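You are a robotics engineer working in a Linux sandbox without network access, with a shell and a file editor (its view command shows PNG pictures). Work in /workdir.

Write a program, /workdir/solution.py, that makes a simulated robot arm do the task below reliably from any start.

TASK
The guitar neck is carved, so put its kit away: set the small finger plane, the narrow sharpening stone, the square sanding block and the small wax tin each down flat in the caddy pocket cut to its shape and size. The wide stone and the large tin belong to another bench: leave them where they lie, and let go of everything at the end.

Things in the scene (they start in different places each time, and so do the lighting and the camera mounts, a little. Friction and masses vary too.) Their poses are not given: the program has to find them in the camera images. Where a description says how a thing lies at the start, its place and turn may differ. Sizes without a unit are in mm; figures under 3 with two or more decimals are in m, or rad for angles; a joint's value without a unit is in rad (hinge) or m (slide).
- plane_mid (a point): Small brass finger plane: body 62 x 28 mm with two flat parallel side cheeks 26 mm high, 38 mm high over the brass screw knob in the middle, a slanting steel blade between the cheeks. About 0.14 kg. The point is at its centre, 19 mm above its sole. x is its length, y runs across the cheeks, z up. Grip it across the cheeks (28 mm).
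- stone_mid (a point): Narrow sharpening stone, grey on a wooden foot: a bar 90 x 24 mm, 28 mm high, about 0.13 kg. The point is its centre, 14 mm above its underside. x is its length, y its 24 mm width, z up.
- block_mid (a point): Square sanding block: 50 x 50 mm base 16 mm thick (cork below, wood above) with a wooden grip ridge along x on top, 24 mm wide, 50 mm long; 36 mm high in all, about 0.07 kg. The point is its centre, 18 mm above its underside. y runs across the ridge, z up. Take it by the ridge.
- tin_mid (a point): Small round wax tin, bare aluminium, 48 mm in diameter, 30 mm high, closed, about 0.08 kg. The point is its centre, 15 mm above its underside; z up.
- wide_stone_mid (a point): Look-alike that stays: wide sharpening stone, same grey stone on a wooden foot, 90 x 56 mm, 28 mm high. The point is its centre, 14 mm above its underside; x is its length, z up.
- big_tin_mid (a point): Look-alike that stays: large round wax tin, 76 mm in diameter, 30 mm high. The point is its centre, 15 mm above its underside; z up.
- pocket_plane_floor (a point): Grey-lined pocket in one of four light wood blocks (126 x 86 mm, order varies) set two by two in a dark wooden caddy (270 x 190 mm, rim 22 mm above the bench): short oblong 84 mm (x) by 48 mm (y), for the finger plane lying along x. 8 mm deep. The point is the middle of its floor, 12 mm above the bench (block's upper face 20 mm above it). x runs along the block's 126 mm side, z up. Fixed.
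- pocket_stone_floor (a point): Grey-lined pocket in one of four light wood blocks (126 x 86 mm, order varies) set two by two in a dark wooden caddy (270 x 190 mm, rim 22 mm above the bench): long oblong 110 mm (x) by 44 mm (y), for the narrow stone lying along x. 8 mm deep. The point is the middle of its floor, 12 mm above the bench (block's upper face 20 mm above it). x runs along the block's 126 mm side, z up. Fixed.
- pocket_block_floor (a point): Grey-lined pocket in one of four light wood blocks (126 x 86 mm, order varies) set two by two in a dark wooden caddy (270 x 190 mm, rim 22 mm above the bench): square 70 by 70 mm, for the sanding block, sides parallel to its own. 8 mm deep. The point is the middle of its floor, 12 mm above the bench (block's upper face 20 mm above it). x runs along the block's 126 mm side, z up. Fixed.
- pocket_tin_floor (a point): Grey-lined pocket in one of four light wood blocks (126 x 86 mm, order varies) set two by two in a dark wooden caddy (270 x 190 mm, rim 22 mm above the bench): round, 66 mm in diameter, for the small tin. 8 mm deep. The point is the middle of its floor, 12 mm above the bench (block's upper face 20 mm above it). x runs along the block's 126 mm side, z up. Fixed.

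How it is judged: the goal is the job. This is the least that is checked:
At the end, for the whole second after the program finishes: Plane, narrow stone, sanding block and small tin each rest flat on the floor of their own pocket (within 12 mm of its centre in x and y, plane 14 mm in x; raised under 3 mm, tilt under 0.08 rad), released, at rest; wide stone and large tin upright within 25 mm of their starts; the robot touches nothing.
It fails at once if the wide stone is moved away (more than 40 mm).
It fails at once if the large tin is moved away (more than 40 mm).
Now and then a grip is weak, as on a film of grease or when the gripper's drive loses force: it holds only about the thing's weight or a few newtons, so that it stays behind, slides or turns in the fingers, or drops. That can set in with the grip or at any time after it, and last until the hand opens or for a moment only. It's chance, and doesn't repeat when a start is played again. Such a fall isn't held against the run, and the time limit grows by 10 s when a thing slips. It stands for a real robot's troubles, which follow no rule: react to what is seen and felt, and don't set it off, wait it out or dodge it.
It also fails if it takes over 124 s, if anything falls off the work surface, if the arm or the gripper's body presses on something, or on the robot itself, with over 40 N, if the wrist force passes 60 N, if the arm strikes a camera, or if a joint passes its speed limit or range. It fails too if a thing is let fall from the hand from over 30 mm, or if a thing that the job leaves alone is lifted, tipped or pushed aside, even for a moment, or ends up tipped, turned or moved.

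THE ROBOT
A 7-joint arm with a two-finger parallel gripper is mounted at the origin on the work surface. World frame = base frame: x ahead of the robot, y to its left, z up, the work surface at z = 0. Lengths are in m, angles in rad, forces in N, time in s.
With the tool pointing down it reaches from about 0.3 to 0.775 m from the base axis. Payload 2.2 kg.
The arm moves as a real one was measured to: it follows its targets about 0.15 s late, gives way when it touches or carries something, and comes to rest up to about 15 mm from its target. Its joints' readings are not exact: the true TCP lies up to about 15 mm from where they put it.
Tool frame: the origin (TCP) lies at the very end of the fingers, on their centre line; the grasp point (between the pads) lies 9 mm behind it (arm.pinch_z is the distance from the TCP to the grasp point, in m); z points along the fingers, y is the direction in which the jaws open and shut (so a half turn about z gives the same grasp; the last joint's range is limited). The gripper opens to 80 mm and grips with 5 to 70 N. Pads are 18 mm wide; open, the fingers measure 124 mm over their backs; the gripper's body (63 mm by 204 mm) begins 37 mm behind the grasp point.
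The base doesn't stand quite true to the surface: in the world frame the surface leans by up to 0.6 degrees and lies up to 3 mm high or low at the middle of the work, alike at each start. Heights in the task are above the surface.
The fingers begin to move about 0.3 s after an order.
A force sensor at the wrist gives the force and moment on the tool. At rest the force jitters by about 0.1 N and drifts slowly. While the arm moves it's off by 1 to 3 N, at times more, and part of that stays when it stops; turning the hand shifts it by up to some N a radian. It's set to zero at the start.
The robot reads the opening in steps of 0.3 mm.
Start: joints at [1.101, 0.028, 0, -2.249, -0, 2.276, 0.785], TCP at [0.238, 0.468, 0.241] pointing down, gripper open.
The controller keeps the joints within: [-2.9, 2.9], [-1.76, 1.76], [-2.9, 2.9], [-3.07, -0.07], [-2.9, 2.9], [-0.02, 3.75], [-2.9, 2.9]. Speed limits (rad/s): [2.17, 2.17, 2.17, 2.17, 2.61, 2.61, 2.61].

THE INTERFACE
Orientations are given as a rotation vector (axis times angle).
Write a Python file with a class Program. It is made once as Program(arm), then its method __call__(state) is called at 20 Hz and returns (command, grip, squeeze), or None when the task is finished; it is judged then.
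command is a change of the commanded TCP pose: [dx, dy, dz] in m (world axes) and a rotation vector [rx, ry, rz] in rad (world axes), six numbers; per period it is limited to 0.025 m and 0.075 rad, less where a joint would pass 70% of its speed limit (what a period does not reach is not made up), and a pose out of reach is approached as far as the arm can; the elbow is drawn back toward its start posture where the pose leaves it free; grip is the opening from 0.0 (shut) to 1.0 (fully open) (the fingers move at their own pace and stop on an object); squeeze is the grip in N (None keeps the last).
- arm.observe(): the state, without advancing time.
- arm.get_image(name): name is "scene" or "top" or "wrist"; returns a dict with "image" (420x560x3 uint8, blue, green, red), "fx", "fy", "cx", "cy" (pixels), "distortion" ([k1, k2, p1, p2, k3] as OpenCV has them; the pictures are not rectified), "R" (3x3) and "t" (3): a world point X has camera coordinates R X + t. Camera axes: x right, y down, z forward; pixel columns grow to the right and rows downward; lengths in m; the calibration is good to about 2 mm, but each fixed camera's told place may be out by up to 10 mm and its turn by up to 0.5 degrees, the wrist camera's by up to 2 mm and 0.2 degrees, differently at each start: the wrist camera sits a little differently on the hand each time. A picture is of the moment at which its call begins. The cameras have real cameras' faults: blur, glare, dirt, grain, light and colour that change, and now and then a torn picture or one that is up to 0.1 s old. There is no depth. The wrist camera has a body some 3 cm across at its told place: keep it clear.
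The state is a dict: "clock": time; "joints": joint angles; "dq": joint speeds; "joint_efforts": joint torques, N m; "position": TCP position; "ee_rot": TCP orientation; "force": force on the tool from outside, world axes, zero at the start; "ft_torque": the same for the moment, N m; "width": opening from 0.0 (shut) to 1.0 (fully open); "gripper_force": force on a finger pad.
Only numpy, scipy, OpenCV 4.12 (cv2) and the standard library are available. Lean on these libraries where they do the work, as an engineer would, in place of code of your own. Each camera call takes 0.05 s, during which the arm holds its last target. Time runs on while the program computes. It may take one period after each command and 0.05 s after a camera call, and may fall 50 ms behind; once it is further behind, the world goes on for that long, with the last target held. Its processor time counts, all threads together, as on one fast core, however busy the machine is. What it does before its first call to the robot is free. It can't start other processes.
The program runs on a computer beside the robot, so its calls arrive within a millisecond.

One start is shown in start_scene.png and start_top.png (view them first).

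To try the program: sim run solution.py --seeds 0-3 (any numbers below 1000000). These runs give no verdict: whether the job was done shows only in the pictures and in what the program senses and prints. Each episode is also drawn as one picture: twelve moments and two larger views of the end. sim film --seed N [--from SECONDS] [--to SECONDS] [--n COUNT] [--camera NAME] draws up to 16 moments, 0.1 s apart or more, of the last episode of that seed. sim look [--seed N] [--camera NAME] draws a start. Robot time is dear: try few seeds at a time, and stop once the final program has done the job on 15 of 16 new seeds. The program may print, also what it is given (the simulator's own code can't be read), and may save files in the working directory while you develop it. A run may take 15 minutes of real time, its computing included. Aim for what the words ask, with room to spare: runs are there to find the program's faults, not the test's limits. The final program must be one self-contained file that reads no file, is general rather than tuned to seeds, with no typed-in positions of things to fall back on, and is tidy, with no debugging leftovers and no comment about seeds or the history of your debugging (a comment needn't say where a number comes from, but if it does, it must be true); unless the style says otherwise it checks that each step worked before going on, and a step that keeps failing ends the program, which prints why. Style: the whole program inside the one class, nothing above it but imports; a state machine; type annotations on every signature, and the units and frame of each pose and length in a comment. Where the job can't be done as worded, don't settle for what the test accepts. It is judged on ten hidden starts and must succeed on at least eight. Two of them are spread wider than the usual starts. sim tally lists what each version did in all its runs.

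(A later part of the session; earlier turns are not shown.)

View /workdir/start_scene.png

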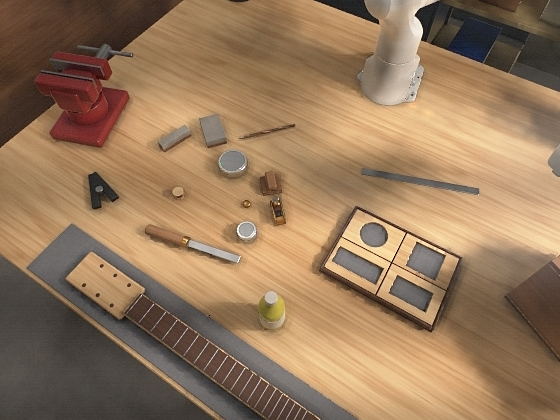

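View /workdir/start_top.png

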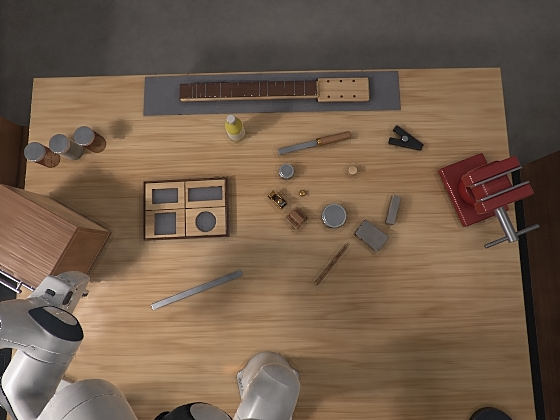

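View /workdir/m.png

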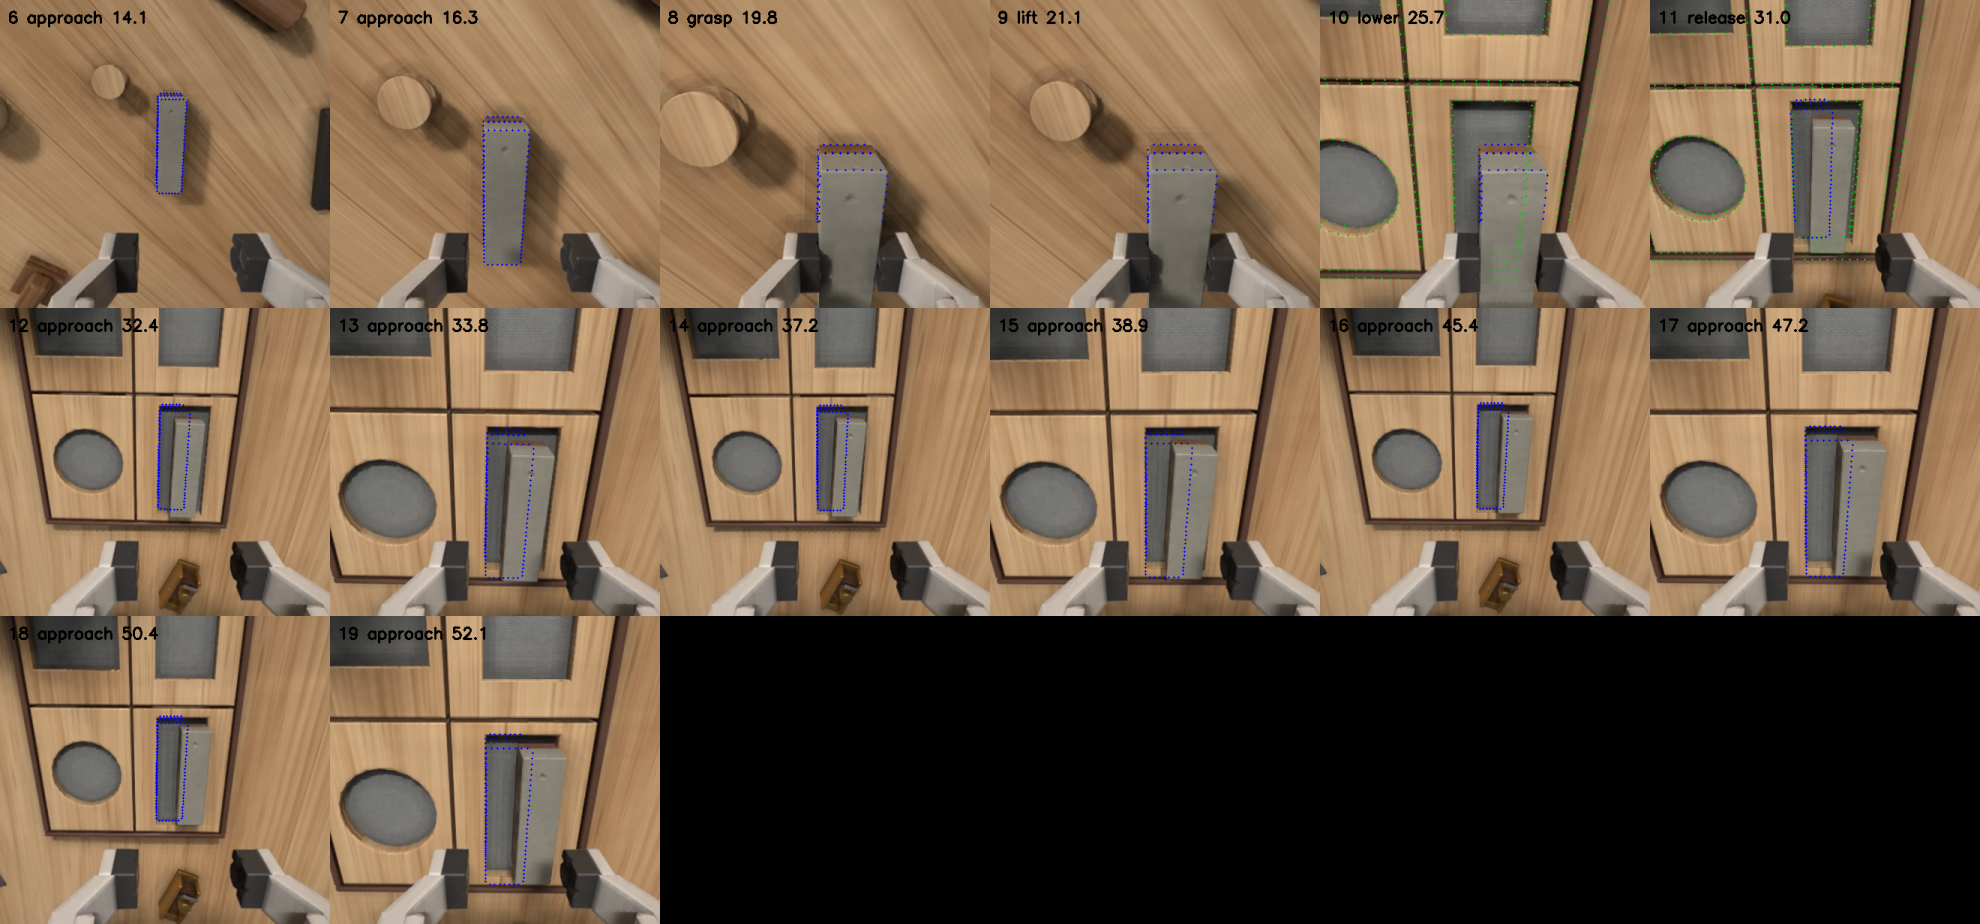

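```bash
cd /workdir; cat > dev/trace.py <<'E'
import sys,pickle,glob,numpy as np
np.set_printoptions(suppress=True,linewidth=200,precision=1)
r=pickle.load(open(sys.argv[1] if sys.argv[1]!='-' else sorted(glob.glob('data/run_*'))[-1],'rb'))
for l in r['log'][::int(sys.argv[4])]:
  if float(sys.argv[2])<=l['clock']<=float(sys.argv[3]): print(f"{l['clock']:.2f}",l['state'],l['goal'][:3]*1000,(l['position']-l['goal'][:3])*1000,'trim',l['trim']*1000,'F',l['force'],f"w {l['width']*80:.1f} gf {l['gripper_force']:.1f} dq {abs(l['dq']).max():.3f}")
E
python3 dev/trace.py - 13 31 2
```

```text
13.07 approach [ 629.1 -317.7  156.4] [-14.9  32.8  17.8] trim [  0.2  -1.5   0.5  -4.1 -21.2 -20.2] F [ 0.3 -2.   0.1] w 42.0 gf 0.0 dq 0.888
13.18 approach [ 630.1 -322.1  154.2] [-9.8 16.2  7.7] trim [  0.2  -1.5   0.5  -4.1 -21.2 -20.2] F [ 0.5 -1.1 -1.3] w 42.0 gf 0.0 dq 0.706
13.28 approach [ 630.1 -322.1  154.2] [-5.   3.  -0.2] trim [ 1.4 -1.1  1.1 -3.  -7.2 -2.9] F [ 0.  -2.4 -1. ] w 42.0 gf 0.0 dq 0.466
13.38 approach [ 630.1 -322.1  154.2] [-1.3 -1.7 -3.5] trim [ 1.9 -0.7  1.9 -1.7  5.4 11.6] F [ 0.5 -1.4 -0.2] w 42.0 gf 0.0 dq 0.274
13.47 approach [ 630.1 -322.1  154.2] [ 1.3 -0.4 -2.1] trim [ 1.7 -0.4  2.6 -0.3 15.  21. ] F [ 0.6 -0.2 -0.5] w 42.0 gf 0.0 dq 0.258
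13.57 approach [ 630.1 -322.1  154.2] [2.6 1.7 1.1] trim [ 1.1 -0.8  2.5  0.8 21.3 25.8] F [-0.1  0.1 -0.9] w 42.0 gf 0.0 dq 0.224
13.68 approach [ 630.1 -322.1  154.2] [2.3 2.2 3.2] trim [ 0.5 -1.3  1.8  1.8 24.8 27.5] F [0.  0.  0.1] w 42.0 gf 0.0 dq 0.144
13.78 approach [ 630.1 -322.1  154.2] [1.2 1.4 3.1] trim [ 0.1 -1.8  0.9  2.6 26.  27.1] F [-0.1 -0.3  0.4] w 42.0 gf 0.0 dq 0.066
13.88 approach [ 630.1 -322.1  154.2] [0.2 0.3 1.6] trim [-0.  -1.9  0.4  3.1 25.8 25.8] F [-0.3 -0.5 -0.2] w 42.0 gf 0.0 dq 0.043
13.97 approach [ 630.1 -322.1  154.2] [-0.2 -0.5  0. ] trim [-0.  -1.8  0.3  3.5 25.  24.2] F [-0.3  0.1 -0.4] w 42.0 gf 0.0 dq 0.035
14.07 approach [ 630.1 -322.1  153.7] [-0.1 -0.7 -0.3] trim [ 0.  -1.7  0.5  3.5 23.9 22.4] F [-0.4 -0.  -0.3] w 42.0 gf 0.0 dq 0.029
14.22 approach [ 630.2 -322.1  149.5] [ 0.2 -0.5  3.9] trim [-0.  -1.5  0.7  3.3 23.1 20.4] F [ 0.  -0.1 -0.1] w 42.0 gf 0.0 dq 0.016
14.32 approach [ 630.4 -322.2  141.5] [ 0.  -0.3 11.6] trim [-0.1 -1.4  0.8  3.  22.3 18.3] F [0.  0.  0.1] w 42.0 gf 0.0 dq 0.019
14.43 approach [ 630.6 -322.2  130.6] [-0.8  0.2 20. ] trim [-0.1 -1.4  0.8  3.  22.3 18.3] F [ 0.2 -0.1  0.7] w 42.0 gf 0.0 dq 0.064
14.53 approach [ 630.9 -322.2  117.8] [-2.7  1.1 25.8] trim [-0.1 -1.4  0.8  3.  22.3 18.3] F [0.1 0.4 0.3] w 42.0 gf 0.0 dq 0.132
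14.62 approach [ 631.3 -322.2  104.3] [-5.6  2.4 28.1] trim [-0.1 -1.4  0.8  3.  22.3 18.3] F [ 0.  -0.3  0.2] w 42.0 gf 0.0 dq 0.187
14.72 approach [ 631.6 -322.3   91.4] [-6.8  2.9 27.5] trim [-0.1 -1.4  0.8  3.  22.3 18.3] F [-0.5 -0.1  0.4] w 42.0 gf 0.0 dq 0.225
14.82 approach [ 631.9 -322.3   80.5] [-7.3  3.1 23.9] trim [-0.1 -1.4  0.8  3.  22.3 18.3] F [-0.4 -0.2 -0.1] w 42.0 gf 0.0 dq 0.233
14.93 approach [ 632.  -322.3   72.6] [-7.5  3.2 18.3] trim [-0.1 -1.4  0.8  3.  22.3 18.3] F [-0.6 -0.3 -0.6] w 42.0 gf 0.0 dq 0.220
15.03 approach [ 632.1 -322.3   68.4] [-7.1  3.  11.3] trim [ 0.8 -1.8  1.   0.6 17.8 16.7] F [-0.5 -0.6 -1. ] w 42.0 gf 0.0 dq 0.184
15.12 approach [ 632.2 -322.3   67.9] [-6.4  2.7  4. ] trim [ 2.5 -2.5  1.1 -3.9  8.9 13.6] F [ 0.1  0.1 -0.4] w 42.0 gf 0.0 dq 0.128
15.22 approach [ 632.2 -322.3   67.9] [-4.7  1.8  0.2] trim [ 3.8 -3.1  1.3 -7.9  1.  10.3] F [-0.5 -0.1 -0.6] w 42.0 gf 0.0 dq 0.109
15.32 approach [ 632.2 -322.3   67.9] [-2.4  0.7  0.2] trim [  4.6  -3.3   1.2 -10.9  -4.7   7. ] F [-0.1 -0.  -0.4] w 42.0 gf 0.0 dq 0.085
15.43 approach [ 632.2 -322.3   67.9] [-0.5 -0.2  1.3] trim [  4.8  -3.3   1.  -12.9  -8.2   3.7] F [ 0.1  0.  -0. ] w 42.0 gf 0.0 dq 0.073
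15.53 approach [ 632.2 -322.3   67.9] [ 0.7 -0.7  1.8] trim [  4.7  -3.2   0.5 -14.2 -10.2   0.4] F [ 0.2 -0.  -0.3] w 42.0 gf 0.0 dq 0.048
15.62 approach [ 632.2 -322.3   67.9] [ 1.5 -1.   2. ] trim [  4.4  -2.9   0.  -15.2 -11.1  -2.9] F [ 0.1  0.  -0. ] w 42.0 gf 0.0 dq 0.031
15.72 approach [ 632.2 -322.3   67.9] [ 1.9 -1.2  1.7] trim [  3.9  -2.6  -0.4 -15.9 -11.4  -6.1] F [ 0.2 -0.1 -0.2] w 42.0 gf 0.0 dq 0.025
15.82 approach [ 632.2 -322.3   67.9] [ 2.1 -1.2  1.1] trim [  3.4  -2.3  -0.8 -16.4 -11.5  -9.4] F [ 0.1 -0.2 -0.2] w 42.0 gf 0.0 dq 0.020
15.93 approach [ 632.2 -322.3   67.9] [ 2.1 -1.2  0.4] trim [  2.8  -2.   -0.9 -16.9 -11.3 -12.3] F [ 0.  -0.2 -0.2] w 42.0 gf 0.0 dq 0.029
16.02 approach [ 632.2 -322.3   67.9] [ 2.2 -1.2 -0.1] trim [  2.2  -1.7  -0.9 -17.3 -11.1 -14.5] F [-0.2 -0.3 -0.3] w 42.0 gf 0.0 dq 0.037
16.12 approach [ 632.2 -322.3   67.9] [ 2.2 -1.1 -0.3] trim [  1.7  -1.4  -0.8 -17.5 -11.  -16.1] F [-0.  -0.2 -0.2] w 42.0 gf 0.0 dq 0.035
16.23 approach [ 632.2 -322.3   67.9] [ 2.  -1.  -0.6] trim [  1.1  -1.1  -0.7 -17.6 -11.  -17. ] F [ 0.1 -0.2  0. ] w 42.0 gf 0.0 dq 0.029
16.32 approach [ 632.4 -322.1   67.9] [ 1.6 -1.2 -1. ] trim [  0.7  -0.9  -0.5 -17.6 -10.9 -17.4] F [-0.1 -0.1 -0.2] w 42.0 gf 0.0 dq 0.021
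16.48 approach [ 633.4 -321.    67.9] [ 0.3 -2.2 -1.5] trim [  0.2  -0.6  -0.1 -17.4 -10.9 -17.3] F [-0.2 -0.1 -0.1] w 42.0 gf 0.0 dq 0.008
16.57 grasp [ 633.6 -320.8   67.7] [ 0.2 -2.1 -1.5] trim [ -0.1  -0.4   0.3 -17.3 -10.8 -17.2] F [-0.2 -0.3 -0.1] w 42.0 gf 0.0 dq 0.016
16.68 grasp [ 633.6 -320.8   66.4] [ 0.8 -1.  -0.2] trim [ -0.4  -0.2   0.7 -17.2 -10.6 -16.8] F [-0.2 -0.2 -0.1] w 42.0 gf 0.0 dq 0.022
16.77 grasp [ 633.6 -320.8   64. ] [ 1.2 -0.3  2.2] trim [ -0.7  -0.1   1.1 -17.2 -10.4 -16.4] F [ 0.1 -0.1 -0.2] w 42.0 gf 0.0 dq 0.010
16.88 grasp [ 633.6 -320.8   60.5] [ 0.8 -0.2  5.2] trim [ -1.   -0.1   1.4 -17.2 -10.4 -16.2] F [ 0.   0.1 -0.4] w 42.0 gf 0.0 dq 0.025
16.98 grasp [ 633.6 -320.8   56.1] [-0.1  0.   8.3] trim [ -1.   -0.    1.4 -17.1 -10.5 -16. ] F [0.  0.1 0.1] w 42.0 gf 0.0 dq 0.049
17.07 grasp [ 633.6 -320.8   51.1] [-1.4  0.5 11.1] trim [ -0.7  -0.1   1.  -17.2 -10.9 -15.9] F [0.  0.2 0.3] w 42.0 gf 0.0 dq 0.060
17.18 grasp [ 633.6 -320.8   45.7] [-2.3  1.  12.9] trim [ -0.2  -0.4   0.4 -17.4 -11.4 -15.8] F [ 0.2  0.3 -0.3] w 42.0 gf 0.0 dq 0.078
17.27 grasp [ 633.6 -320.8   40.3] [-2.8  1.3 13. ] trim [  0.5  -0.7  -0.2 -17.6 -11.9 -15.8] F [ 0.3 -0.6 -0.6] w 42.0 gf 0.0 dq 0.103
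17.38 grasp [ 633.6 -320.8   35.1] [-3.2  1.6 11.7] trim [  1.3  -1.1  -0.6 -17.7 -12.3 -15.9] F [ 0.3 -0.5 -0.2] w 42.0 gf 0.0 dq 0.118
17.48 grasp [ 633.6 -320.8   30.3] [-3.7  1.9  9.7] trim [  2.3  -1.6  -0.6 -17.7 -12.5 -16. ] F [ 0.1 -0.2 -0.6] w 42.0 gf 0.0 dq 0.114
17.57 grasp [ 633.6 -320.8   26.4] [-4.1  2.1  7.9] trim [  3.3  -2.1  -0.4 -17.5 -12.5 -16.2] F [-0.4  0.2 -0.3] w 42.0 gf 0.0 dq 0.090
17.68 grasp [ 633.6 -320.8   23.4] [-3.9  2.1  6.5] trim [  4.4  -2.7  -0.3 -17.2 -12.4 -16.3] F [ 0.  -0.4 -0.1] w 42.0 gf 0.0 dq 0.091
17.77 grasp [ 633.6 -320.8   21.5] [-2.9  1.6  5.2] trim [  5.2  -3.1  -0.3 -16.8 -12.1 -16.5] F [ 0.3  0.3 -0.2] w 42.0 gf 0.0 dq 0.090
17.88 grasp [ 633.6 -320.8   20.9] [-1.7  1.   3.4] trim [  5.7  -3.4  -0.5 -16.5 -11.6 -16.6] F [-0.3  0.2 -0.2] w 42.0 gf 0.0 dq 0.090
17.98 grasp [ 633.6 -320.8   20.9] [-0.6  0.3  1.5] trim [  5.9  -3.5  -0.8 -16.1 -11.  -16.7] F [ 0.1  0.  -0.2] w 42.0 gf 0.0 dq 0.075
18.07 grasp [ 633.6 -320.8   20.9] [ 0.5 -0.3  0.3] trim [  5.9  -3.5  -0.9 -15.6 -10.2 -16.7] F [-0.1 -0.  -0.3] w 42.0 gf 0.0 dq 0.053
18.18 grasp [ 633.6 -320.8   20.9] [ 1.2 -0.7 -0.1] trim [  5.6  -3.4  -0.9 -15.   -9.1 -16.7] F [ 0.3 -0.3 -0.2] w 42.0 gf 0.0 dq 0.028
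18.27 grasp [ 633.6 -320.8   20.9] [ 1.6 -0.8 -0.1] trim [  5.2  -3.1  -0.9 -14.4  -7.7 -16.7] F [ 0.1 -0.2 -0. ] w 42.0 gf 0.0 dq 0.005
18.38 grasp [ 633.6 -320.8   20.9] [ 1.7 -0.8 -0. ] trim [  4.8  -2.9  -0.9 -13.7  -6.4 -16.7] F [ 0.2 -0.1 -0.1] w 42.0 gf 0.0 dq 0.004
18.48 grasp [ 633.6 -320.8   20.9] [ 1.7 -0.8 -0. ] trim [  4.3  -2.7  -0.8 -13.   -5.  -16.7] F [ 0.1 -0.2 -0.2] w 42.0 gf 0.0 dq 0.004
18.57 grasp [ 633.6 -320.8   20.9] [ 1.7 -0.8 -0. ] trim [  3.9  -2.5  -0.8 -12.3  -3.6 -16.6] F [ 0.1 -0.2 -0.1] w 42.0 gf 0.0 dq 0.004
18.68 grasp [ 633.6 -320.8   20.9] [ 1.7 -0.8 -0.1] trim [  3.4  -2.3  -0.8 -11.7  -2.2 -16.6] F [ 0.1 -0.2 -0.1] w 42.0 gf 0.0 dq 0.004
18.77 grasp [ 633.6 -320.8   20.9] [ 1.6 -0.8 -0.1] trim [  3.   -2.1  -0.8 -11.   -0.9 -16.6] F [ 0.1 -0.2 -0.1] w 42.0 gf 0.0 dq 0.004
18.88 grasp [ 633.6 -320.8   20.9] [ 1.6 -0.8 -0.2] trim [  2.6  -1.9  -0.7 -10.4   0.5 -16.6] F [ 0.1 -0.1 -0.1] w 42.0 gf 0.0 dq 0.003
18.98 grasp [ 633.6 -320.8   20.9] [ 1.6 -0.8 -0.3] trim [  2.2  -1.7  -0.7  -9.7   1.8 -16.6] F [ 0.  -0.1 -0.1] w 42.0 gf 0.0 dq 0.003
19.07 grasp [ 633.6 -320.8   20.9] [ 1.6 -0.8 -0.3] trim [  1.8  -1.5  -0.6  -9.1   3.1 -16.6] F [ 0.1 -0.1 -0.2] w 42.0 gf 0.0 dq 0.004
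19.18 grasp [ 633.6 -320.8   20.9] [ 1.6 -0.8 -0.3] trim [  1.8  -1.5  -0.6  -9.1   3.1 -16.6] F [ 0.1 -0.1 -0.1] w 42.0 gf 0.0 dq 0.004
19.27 grasp [ 633.6 -320.8   20.9] [ 1.6 -0.8 -0.3] trim [  1.8  -1.5  -0.6  -9.1   3.1 -16.6] F [ 0.1 -0.  -0.1] w 42.0 gf 0.0 dq 0.003
19.38 grasp [ 633.6 -320.8   20.9] [ 1.6 -0.8 -0.3] trim [  1.8  -1.5  -0.6  -9.1   3.1 -16.6] F [ 0.1 -0.1 -0.1] w 42.0 gf 0.0 dq 0.003
19.48 grasp [ 633.6 -320.8   20.9] [ 1.6 -0.8 -0.3] trim [  1.8  -1.5  -0.6  -9.1   3.1 -16.6] F [ 0.1 -0.1 -0.1] w 39.8 gf 0.0 dq 0.002
19.57 grasp [ 633.6 -320.8   20.9] [ 1.6 -0.8 -0.3] trim [  1.8  -1.5  -0.6  -9.1   3.1 -16.6] F [ 0.1 -0.2 -0.1] w 31.2 gf 0.0 dq 0.002
19.68 grasp [ 633.6 -320.8   20.9] [ 1.6 -0.7 -0.3] trim [  1.8  -1.5  -0.6  -9.1   3.1 -16.6] F [ 0.3 -0.1 -0. ] w 23.5 gf 30.0 dq 0.002
19.77 grasp [ 633.6 -320.8   20.9] [ 1.6 -0.7 -0.3] trim [  1.8  -1.5  -0.6  -9.1   3.1 -16.6] F [ 0.2 -0.2  0.1] w 23.5 gf 30.0 dq 0.002
19.93 lift [ 633.6 -320.8   22.2] [ 1.6 -0.7 -1.6] trim [  1.4  -1.3  -0.5  -8.5   4.4 -16.6] F [ 0.2 -0.1  0.2] w 23.5 gf 30.0 dq 0.002
20.02 lift [ 633.6 -320.8   25.8] [ 1.6 -0.7 -5.3] trim [  1.   -1.1  -0.4  -7.8   5.6 -16.6] F [ 0.3 -0.1  0.2] w 23.5 gf 30.0 dq 0.001
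20.12 lift [ 633.6 -320.8   31.2] [  1.6  -0.7 -10.7] trim [  0.5  -0.9  -0.1  -7.2   6.9 -16.7] F [ 0.  -0.  -0.1] w 23.5 gf 30.0 dq 0.003
20.23 lift [ 633.6 -320.8   37.4] [  1.8  -0.9 -16.6] trim [  0.1  -0.7   0.9  -6.5   8.3 -16.7] F [-0.1  0.2 -1.9] w 23.5 gf 30.0 dq 0.011
20.32 lift [ 633.6 -320.8   43.4] [  2.9  -1.4 -20.2] trim [ -0.6  -0.4   2.9  -5.5  10.2 -16.7] F [-0.4  0.3 -2.5] w 23.5 gf 30.0 dq 0.060
20.43 lift [ 633.6 -320.8   48. ] [  5.   -2.5 -18.5] trim [ -1.7   0.2   5.   -3.7  13.7 -16.8] F [-0.2 -0.6 -2.3] w 23.5 gf 30.0 dq 0.123
20.52 lift [ 633.6 -320.8   50.5] [  6.2  -3.  -12.2] trim [ -3.3   0.9   6.5  -1.6  17.8 -16.8] F [ 0.3 -0.2 -1.3] w 23.5 gf 30.0 dq 0.172
20.62 lift [ 633.6 -320.8   50.9] [ 6.4 -3.  -3.9] trim [ -5.    1.7   7.1  -0.   21.3 -16.8] F [ 0.1 -0.1 -1.7] w 23.5 gf 30.0 dq 0.181
20.73 lift [ 633.6 -320.8   50.9] [ 5.4 -2.6  1.3] trim [ -6.4   2.5   6.8   0.8  23.6 -16.7] F [-0.5 -0.  -0.9] w 23.5 gf 30.0 dq 0.095
20.82 lift [ 633.6 -320.8   50.9] [ 3.4 -1.8  2. ] trim [ -7.5   3.    6.2   0.9  24.5 -16.6] F [-0.1 -0.2 -1.3] w 23.5 gf 30.0 dq 0.074
20.93 lift [ 633.6 -320.8   50.9] [ 1.2 -0.8  0.1] trim [ -7.9   3.2   6.1   0.4  24.1 -16.5] F [ 0.6 -0.  -1.4] w 23.5 gf 30.0 dq 0.052
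21.02 lift [ 633.6 -320.8   50.9] [-0.4  0.  -1.6] trim [ -7.9   3.3   6.4  -0.5  22.6 -16.5] F [-0.3  0.3 -2. ] w 23.5 gf 30.0 dq 0.028
21.12 carry [ 633.6 -320.8   51.6] [-0.9  0.3 -2.7] trim [ -7.7   3.2   6.9  -1.6  20.7 -16.5] F [-0.   0.1 -1.8] w 23.5 gf 30.0 dq 0.012
21.27 carry [ 633.6 -320.8   56.6] [-0.9  0.3 -6.6] trim [ -7.5   3.1   7.2  -2.6  18.8 -16.5] F [ 0.1 -0.  -1.8] w 23.5 gf 30.0 dq 0.022
21.38 carry [ 633.6 -320.8   63.7] [ -0.6   0.2 -12.2] trim [ -7.3   3.    7.2  -3.4  17.3 -16.5] F [-0.4 -0.  -2.1] w 23.5 gf 30.0 dq 0.038
21.48 carry [ 633.6 -320.8   68.8] [  0.6  -0.4 -13.2] trim [ -7.3   3.1   7.4  -3.7  16.7 -16.5] F [ 0.2  0.6 -1.9] w 23.5 gf 30.0 dq 0.089
21.57 carry [ 633.6 -320.3   69.5] [ 2.2 -1.6 -6.9] trim [ -7.8   3.3   7.8  -3.1  17.8 -16.5] F [-0.2  0.2 -1.6] w 23.5 gf 30.0 dq 0.135
21.68 carry [ 633.1 -316.5   69.5] [ 2.7 -5.2 -0.1] trim [ -8.4   3.6   7.8  -2.3  19.6 -16.5] F [-0.1 -0.2 -0.6] w 23.5 gf 30.0 dq 0.123
21.77 carry [ 632.3 -309.    69.5] [  2.3 -11.4   2.9] trim [ -8.8   3.7   7.1  -1.8  21.2 -16.6] F [ 0.2 -0.2 -0.9] w 23.5 gf 30.0 dq 0.103
21.88 carry [ 631.  -298.    69.5] [  1.7 -18.3   1.8] trim [ -8.8   3.7   7.1  -1.8  21.2 -16.6] F [ 0.4 -0.6 -1.3] w 23.5 gf 30.0 dq 0.131
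21.98 carry [ 629.3 -283.5   69.5] [  1.8 -24.9  -0.7] trim [ -8.8   3.7   7.1  -1.8  21.2 -16.6] F [-0.2 -0.5 -2.1] w 23.5 gf 30.0 dq 0.171
22.07 carry [ 627.2 -266.    69.5] [  2.6 -31.   -2.1] trim [ -8.8   3.7   7.1  -1.8  21.2 -16.6] F [ 0.2 -0.7 -2.3] w 23.5 gf 30.0 dq 0.242
22.18 carry [ 624.8 -245.6   69.5] [  3.7 -35.9  -2. ] trim [ -8.8   3.7   7.1  -1.8  21.2 -16.6] F [-0.1 -1.2 -1.6] w 23.5 gf 30.0 dq 0.327
22.27 carry [ 622.  -222.7   69.5] [  5.1 -39.8  -1.3] trim [ -8.8   3.7   7.1  -1.8  21.2 -16.6] F [-0.5 -0.6 -1. ] w 23.5 gf 30.0 dq 0.423
22.38 carry [ 618.8 -197.7   69.5] [  6.5 -43.1  -1.1] trim [ -8.8   3.7   7.1  -1.8  21.2 -16.6] F [-0.3  0.5 -1.6] w 23.5 gf 30.0 dq 0.486
22.48 carry [ 615.4 -171.    69.5] [  7.2 -45.8  -1.4] trim [ -8.8   3.7   7.1  -1.8  21.2 -16.6] F [-0.9 -0.5 -0.6] w 23.5 gf 30.0 dq 0.511
22.57 carry [ 611.6 -143.    69.5] [  7.7 -47.8  -1.7] trim [ -8.8   3.7   7.1  -1.8  21.2 -16.6] F [-0.6 -1.  -1.2] w 23.5 gf 30.0 dq 0.509
22.68 carry [ 607.7 -114.1   69.5] [  7.8 -49.   -1.7] trim [ -8.8   3.7   7.1  -1.8  21.2 -16.6] F [-0.2 -1.5 -1.2] w 23.5 gf 30.0 dq 0.491
22.77 carry [603.5 -84.8  69.5] [  7.8 -49.3  -1.4] trim [ -8.8   3.7   7.1  -1.8  21.2 -16.6] F [ 0.8  0.6 -1.8] w 23.5 gf 30.0 dq 0.461
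22.88 carry [599.1 -55.4  69.5] [  7.4 -48.9  -1.1] trim [ -8.8   3.7   7.1  -1.8  21.2 -16.6] F [-0.2 -0.3 -2.4] w 23.5 gf 30.0 dq 0.421
22.98 carry [594.7 -26.3  69.5] [  6.8 -47.9  -0.7] trim [ -8.8   3.7   7.1  -1.8  21.2 -16.6] F [ 0.1  0.1 -1.7] w 23.5 gf 30.0 dq 0.369
23.07 carry [590.1   2.1  69.5] [  6.1 -46.4  -0.4] trim [ -8.8   3.7   7.1  -1.8  21.2 -16.6] F [-0.4  0.7 -2.2] w 23.5 gf 30.0 dq 0.369
23.18 carry [585.4  29.5  69.5] [  5.3 -44.4  -0. ] trim [ -8.8   3.7   7.1  -1.8  21.2 -16.6] F [ 0.1 -0.9 -0.9] w 23.5 gf 30.0 dq 0.370
23.27 carry [580.8  55.7  69.5] [  4.4 -42.1   0.3] trim [ -8.8   3.7   7.1  -1.8  21.2 -16.6] F [ 0.7  0.1 -1.3] w 23.5 gf 30.0 dq 0.368
23.38 carry [576.1  80.5  69.5] [  3.6 -39.4   0.7] trim [ -8.8   3.7   7.1  -1.8  21.2 -16.6] F [ 1.4 -0.4 -1.3] w 23.5 gf 30.0 dq 0.360
23.48 carry [571.5 103.5  69.5] [  2.8 -36.5   0.9] trim [ -8.8   3.7   7.1  -1.8  21.2 -16.6] F [ 0.5  0.  -1.7] w 23.5 gf 30.0 dq 0.349
23.57 carry [567.  124.8  69.5] [  2.1 -33.3   1.2] trim [ -8.8   3.7   7.1  -1.8  21.2 -16.6] F [ 0.2  0.4 -2.2] w 23.5 gf 30.0 dq 0.333
23.68 carry [562.7 144.3  69.5] [  1.4 -30.1   1.4] trim [ -8.8   3.7   7.1  -1.8  21.2 -16.6] F [-0.5  0.1 -1.6] w 23.5 gf 30.0 dq 0.315
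23.77 carry [558.5 161.8  69.5] [  0.7 -26.8   1.5] trim [ -8.8   3.7   7.1  -1.8  21.2 -16.6] F [ 0.7  0.1 -1.6] w 23.5 gf 30.0 dq 0.295
23.88 carry [554.5 177.5  69.5] [ -0.1 -23.6   1.8] trim [ -8.8   3.7   7.1  -1.8  21.2 -16.6] F [ 0.4  1.7 -1.5] w 23.5 gf 30.0 dq 0.273
23.98 carry [550.8 191.3  69.5] [ -1.2 -20.5   2. ] trim [ -8.8   3.7   7.1  -1.8  21.2 -16.6] F [-0.4  0.2 -1.4] w 23.5 gf 30.0 dq 0.251
24.07 carry [547.4 203.3  69.5] [ -2.5 -17.5   2.1] trim [ -8.8   3.7   7.1  -1.8  21.2 -16.6] F [ 0.5  0.9 -2.3] w 23.5 gf 30.0 dq 0.228
24.18 carry [544.2 213.6  69.5] [ -3.8 -14.8   2.3] trim [ -8.8   3.7   7.1  -1.8  21.2 -16.6] F [ 0.1  0.4 -1.6] w 23.5 gf 30.0 dq 0.205
24.27 carry [541.4 222.3  69.5] [ -5.1 -12.2   2.4] trim [ -8.8   3.7   7.1  -1.8  21.2 -16.6] F [-0.1  0.8 -1.5] w 23.5 gf 30.0 dq 0.186
24.38 carry [539.  229.5  69.5] [-6.4 -9.7  2.5] trim [ -8.8   3.7   7.1  -1.8  21.2 -16.6] F [ 0.4  0.  -1.7] w 23.5 gf 29.7 dq 0.164
24.48 carry [536.9 235.3  69.5] [-7.6 -7.4  2.5] trim [ -7.2   3.    6.8  -2.7  15.4 -13.3] F [-0.7  0.3 -1.6] w 23.5 gf 29.4 dq 0.141
24.57 carry [535.2 239.7  69.5] [-8.7 -5.1  2.6] trim [-4.   1.6  6.1 -4.2  4.1 -5.9] F [-0.7  0.3 -1.2] w 23.5 gf 29.4 dq 0.115
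24.68 carry [533.9 243.   69.5] [-8.4 -3.1  3.1] trim [-0.9  0.4  5.4 -5.5 -6.2  2.3] F [ 0.4 -0.  -1.4] w 23.5 gf 29.4 dq 0.077
24.77 carry [533.1 245.2  69.5] [-7.  -2.   3.7] trim [  1.6  -0.6   4.4  -6.7 -14.1  10.2] F [-0.   0.2 -1.5] w 23.5 gf 29.4 dq 0.088
24.88 carry [532.6 246.2  69.5] [-5.1 -2.1  4.1] trim [  3.5  -1.1   3.4  -7.7 -19.5  16.9] F [-0.   0.2 -1.4] w 23.5 gf 29.4 dq 0.099
24.98 lower [532.6 246.4  69.5] [-3.5 -2.1  4.3] trim [  4.6  -1.    2.3  -8.2 -22.6  21.8] F [-0.   0.4 -1.5] w 23.5 gf 29.4 dq 0.095
25.07 lower [532.6 246.4  69.5] [-2.5 -2.   3.7] trim [  5.4  -0.5   1.3  -8.3 -24.1  24.7] F [ 0.   0.1 -1.7] w 23.5 gf 29.4 dq 0.076
25.18 lower [532.6 246.4  69.5] [-1.9 -1.9  2.5] trim [  5.9  -0.    0.5  -8.3 -24.4  25.8] F [ 0.   0.2 -1.6] w 23.5 gf 29.4 dq 0.067
25.27 lower [532.6 246.4  69.5] [-1.2 -1.6  1.2] trim [  6.3   0.4   0.1  -7.9 -24.1  25.5] F [ 0.2  0.  -1.8] w 23.5 gf 29.4 dq 0.060
25.38 lower [532.6 246.4  69.5] [-0.4 -1.3  0.3] trim [  6.4   0.8  -0.   -7.1 -23.3  24.2] F [ 0.2  0.1 -1.7] w 23.5 gf 29.4 dq 0.054
25.48 lower [532.6 246.4  69.5] [ 0.3 -1.  -0.2] trim [  6.4   1.1   0.   -6.  -22.3  22.4] F [ 0.1  0.  -1.6] w 23.5 gf 29.4 dq 0.049
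25.57 lower [532.6 246.4  69.5] [ 0.8 -0.8 -0.4] trim [  6.2   1.3   0.1  -4.4 -20.8  20.3] F [-0.1  0.1 -1.6] w 23.5 gf 29.4 dq 0.041
25.68 lower [532.6 246.4  69.5] [ 1.1 -0.8 -0.3] trim [  5.9   1.5   0.2  -2.5 -19.2  18. ] F [-0.  -0.  -1.5] w 23.5 gf 29.4 dq 0.034
25.82 lower [532.4 246.6  68.2] [ 1.5 -1.1  0.9] trim [  5.6   1.7   0.3  -0.1 -17.2  15.5] F [ 0.   0.  -1.6] w 23.5 gf 29.4 dq 0.023
25.93 lower [531.8 247.2  64.6] [ 2.1 -1.7  4.4] trim [  5.3   1.9   0.4   2.4 -15.3  13.2] F [ 0.  -0.  -1.5] w 23.5 gf 29.4 dq 0.039
26.02 lower [530.9 248.   59.8] [ 2.4 -2.3  8.5] trim [  5.    2.1   0.4   4.6 -13.7  11.4] F [ 0.1  0.1 -1.6] w 23.5 gf 29.4 dq 0.061
26.12 lower [530.1 248.9  55. ] [ 2.  -2.4 10.8] trim [  4.9   2.3   0.2   6.5 -13.1   9.9] F [ 0.   0.5 -1.3] w 23.5 gf 29.4 dq 0.069
26.23 lower [529.5 249.5  51.5] [ 1.3 -1.9  9.6] trim [  4.9   2.5  -0.2   7.8 -13.2   8.7] F [ 0.1  0.1 -1.4] w 23.5 gf 29.4 dq 0.109
26.32 lower [529.3 249.7  50.2] [ 0.2 -1.   5.1] trim [  5.    2.6  -0.3   8.6 -13.8   7.6] F [ 0.4 -0.  -2. ] w 23.5 gf 29.4 dq 0.120
26.43 lower [529.3 249.7  50.2] [-0.7 -0.3  0. ] trim [  5.2   2.6  -0.1   8.8 -14.6   6.5] F [ 0.3 -0.1 -2.1] w 23.5 gf 29.4 dq 0.094
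26.52 lower [529.3 249.7  50.2] [-0.5  0.  -2.3] trim [  5.4   2.6   0.4   8.6 -15.1   5.7] F [-0.4  0.1 -2.2] w 23.5 gf 29.4 dq 0.034
26.62 lower [529.3 249.7  50.2] [ 0.4  0.2 -2. ] trim [  5.4   2.5   1.    8.3 -15.2   5.6] F [-0.1  0.  -1.9] w 23.5 gf 29.4 dq 0.029
26.73 lower [529.3 249.7  50.2] [ 1.5  0.6 -1.3] trim [  5.    2.4   1.4   7.7 -14.8   6. ] F [ 0.  -0.1 -1.7] w 23.5 gf 29.4 dq 0.029
26.82 lower [529.3 249.7  50.2] [ 1.8  0.8 -1.1] trim [  4.6   2.2   1.7   7.1 -14.1   6.6] F [-0.  -0.1 -1.6] w 23.5 gf 29.4 dq 0.030
26.93 lower [529.3 249.7  50.2] [ 1.8  0.9 -1.1] trim [  4.1   2.    2.    6.5 -13.5   7.4] F [-0.   0.  -1.6] w 23.5 gf 29.4 dq 0.030
27.02 lower [529.3 249.7  50.2] [ 1.7  0.9 -1.2] trim [  3.7   1.8   2.3   6.  -12.8   8. ] F [-0.1 -0.1 -1.8] w 23.5 gf 29.4 dq 0.027
27.12 lower [529.3 249.7  50.2] [ 1.6  0.9 -1.3] trim [  3.2   1.5   2.6   5.6 -12.2   8.5] F [-0.1 -0.  -1.6] w 23.5 gf 29.4 dq 0.024
27.23 lower [529.3 249.7  50.2] [ 1.6  0.9 -1.3] trim [  2.8   1.3   2.9   5.1 -11.6   8.8] F [ 0.   0.  -1.7] w 23.5 gf 29.4 dq 0.023
27.32 lower [529.3 249.7  50.2] [ 1.6  0.8 -1.4] trim [  2.4   1.1   3.3   4.8 -11.    9. ] F [-0.1 -0.  -1.8] w 23.5 gf 29.4 dq 0.022
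27.43 lower [529.3 249.7  50.2] [ 1.6  0.8 -1.4] trim [  2.    0.9   3.7   4.4 -10.5   9.1] F [-0.  -0.1 -1.7] w 23.5 gf 29.4 dq 0.021
27.52 lower [529.3 249.7  50.2] [ 1.6  0.8 -1.5] trim [  1.5   0.7   4.1   4.1 -10.    9.1] F [-0.1 -0.1 -1.9] w 23.5 gf 29.4 dq 0.021
27.62 lower [529.3 249.7  48.4] [1.5 0.8 0.3] trim [ 1.1  0.4  4.1  3.8 -9.5  9. ] F [-0.   0.  -1.8] w 23.5 gf 29.4 dq 0.021
27.73 lower [529.3 249.7  46.6] [1.5 0.8 2. ] trim [ 0.7  0.2  4.1  3.5 -9.1  9. ] F [-0.  -0.2 -1.7] w 23.5 gf 29.4 dq 0.022
27.82 lower [529.3 249.7  44.8] [1.5 0.7 3.8] trim [ 0.3  0.1  4.1  3.3 -8.6  8.9] F [-0.1 -0.1 -1.8] w 23.5 gf 29.4 dq 0.023
27.93 lower [529.3 249.7  43. ] [1.4 0.6 5.4] trim [-0.  -0.1  4.1  3.2 -8.2  8.8] F [ 0.3 -0.1 -1.9] w 23.5 gf 29.4 dq 0.023
28.02 lower [529.3 249.7  41.2] [0.6 0.2 6.5] trim [-0.3 -0.2  4.1  3.3 -8.1  8.8] F [-0.2  0.  -1.8] w 23.5 gf 29.4 dq 0.021
28.12 lower [529.3 249.7  39.4] [-0.5 -0.3  7. ] trim [-0.2 -0.1  4.1  3.8 -8.6  8.8] F [ 0.  -0.2 -1.8] w 23.5 gf 29.4 dq 0.021
28.23 lower [529.3 249.7  37.6] [-1.4 -0.7  7.1] trim [ 0.1  0.   4.1  4.6 -9.9  8.8] F [ 0.1 -0.2 -2. ] w 23.5 gf 29.4 dq 0.031
28.32 lower [529.3 249.7  35.8] [-2.1 -1.   7. ] trim [  0.6   0.3   4.1   5.7 -11.8   8.8] F [-0.1  0.1 -1.5] w 23.5 gf 29.4 dq 0.034
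28.43 lower [529.3 249.7  34. ] [-2.2 -1.1  7.1] trim [  1.2   0.6   4.1   6.8 -13.8   8.7] F [ 0.3  0.1 -1.3] w 23.5 gf 29.4 dq 0.055
28.52 lower [529.3 249.7  32.2] [-2.  -1.   7.2] trim [  1.7   0.8   4.1   7.5 -15.4   8.7] F [ 0.1  0.4 -1.7] w 23.5 gf 29.4 dq 0.063
28.62 lower [529.3 249.7  30.4] [-1.8 -0.9  7.2] trim [  2.2   1.    4.1   8.  -16.5   8.7] F [ 0.1  0.  -1.7] w 23.5 gf 29.4 dq 0.063
28.73 lower [529.3 249.7  28.6] [-1.7 -0.8  7.2] trim [  2.7   1.2   4.1   8.1 -17.1   8.8] F [-0.1  0.2 -1.6] w 23.5 gf 29.4 dq 0.057
28.82 release [529.3 249.7  27.7] [-1.5 -0.6  6.7] trim [  2.9   1.3   4.1   8.1 -17.3   8.8] F [-1.1 -0.2  2. ] w 23.5 gf 29.4 dq 0.039
28.93 release [529.3 249.7  27.7] [-1.2 -0.5  6.7] trim [  2.9   1.3   4.1   8.1 -17.3   8.8] F [-0.6 -0.2  1.2] w 23.5 gf 29.4 dq 0.014
29.02 release [529.3 249.7  27.7] [-1.1 -0.5  6.7] trim [  2.9   1.3   4.1   8.1 -17.3   8.8] F [-0.5 -0.1  1.1] w 23.5 gf 29.4 dq 0.013
29.12 release [529.3 249.7  27.7] [-1.1 -0.4  6.7] trim [  2.9   1.3   4.1   8.1 -17.3   8.8] F [-0.7 -0.3  1.4] w 23.5 gf 29.4 dq 0.012
29.23 release [529.3 249.7  27.7] [-1.1 -0.4  6.3] trim [  2.9   1.3   4.1   8.1 -17.3   8.8] F [-0.   0.1 -0.2] w 29.9 gf 0.0 dq 0.018
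29.32 release [529.3 249.7  27.7] [-1.2 -0.5  5.5] trim [  2.9   1.3   4.1   8.1 -17.3   8.8] F [-0.1  0.   0. ] w 36.3 gf 0.0 dq 0.014
29.43 release [529.3 249.7  27.7] [-1.2 -0.5  5.2] trim [  2.9   1.3   4.1   8.1 -17.3   8.8] F [-0.1  0.1 -0.1] w 37.5 gf 0.0 dq 0.011
29.52 release [529.3 249.7  28.1] [-1.1 -0.5  4.7] trim [  3.    1.4   3.4   7.8 -16.9   8.8] F [ 0.   0.1 -0.2] w 37.5 gf 0.0 dq 0.011
29.62 release [529.3 249.7  31.7] [-1.1 -0.5  1.2] trim [  3.3   1.5   2.    7.3 -16.2   8.8] F [ 0.   0.  -0.1] w 37.5 gf 0.0 dq 0.010
29.73 release [529.3 249.7  38.3] [-1.1 -0.5 -5.4] trim [  3.6   1.7   0.8   6.8 -15.4   8.8] F [-0.2  0.1 -0.2] w 37.5 gf 0.0 dq 0.009
29.82 release [529.3 249.7  47.4] [ -0.2  -0.  -13.8] trim [  3.7   1.7   0.3   6.5 -15.    8.8] F [-0.4 -0.1 -0.5] w 37.5 gf 0.0 dq 0.039
29.93 release [529.3 249.7  57.9] [  2.4   1.3 -22.1] trim [  3.7   1.7   0.3   6.5 -15.    8.8] F [ 0.9 -0.5 -0.5] w 37.5 gf 0.0 dq 0.055
30.02 release [529.3 249.7  68.6] [  5.8   2.8 -27.5] trim [  3.7   1.7   0.3   6.5 -15.    8.8] F [-0.5  0.4 -0.5] w 37.5 gf 0.5 dq 0.128
30.12 release [529.3 249.7  78.6] [  9.4   4.5 -28. ] trim [  3.7   1.7   0.3   6.5 -15.    8.8] F [ 0.7 -0.  -0.1] w 37.5 gf 0.0 dq 0.202
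30.23 release [529.3 249.7  86.5] [ 11.7   5.4 -24.2] trim [  3.7   1.7   0.3   6.5 -15.    8.8] F [-0.1 -0.3  0.4] w 37.5 gf 0.0 dq 0.242
30.32 release [529.3 249.7  91.7] [ 12.7   5.8 -17.5] trim [  2.1   0.9   0.9   4.4 -10.3   8.9] F [-0.2 -0.3 -0.2] w 37.5 gf 0.0 dq 0.224
30.43 release [529.3 249.7  93.5] [ 12.5   5.8 -10. ] trim [-1.2 -0.6  1.7  0.4 -1.1  8.9] F [ 0.6 -0.6  0.4] w 37.5 gf 0.0 dq 0.176
30.52 release [529.3 249.7  93.5] [10.2  4.7 -4.5] trim [-4.1 -1.9  2.4 -3.   6.9  9. ] F [ 0.1  0.  -0.1] w 37.5 gf 0.0 dq 0.160
30.62 release [529.3 249.7  93.5] [ 6.6  3.  -2.4] trim [-6.  -2.8  3.1 -5.1 12.6  9. ] F [ 0.  -0.5  0.5] w 37.5 gf 0.0 dq 0.105
30.73 release [529.3 249.7  93.5] [ 3.2  1.4 -2.2] trim [-7.1 -3.2  3.6 -6.2 16.   9. ] F [-0.  -0.2  0.4] w 37.5 gf 0.0 dq 0.063
30.82 release [529.3 249.7  93.5] [ 1.   0.3 -2.3] trim [-7.4 -3.4  4.2 -6.5 17.7  9. ] F [-0.1  0.1  0.2] w 37.5 gf 0.0 dq 0.047
30.93 release [529.3 249.7  93.5] [ 0.  -0.2 -2. ] trim [-7.5 -3.4  4.8 -6.4 18.4  9. ] F [ 0.  -0.1 -0.1] w 37.5 gf 0.0 dq 0.038
```

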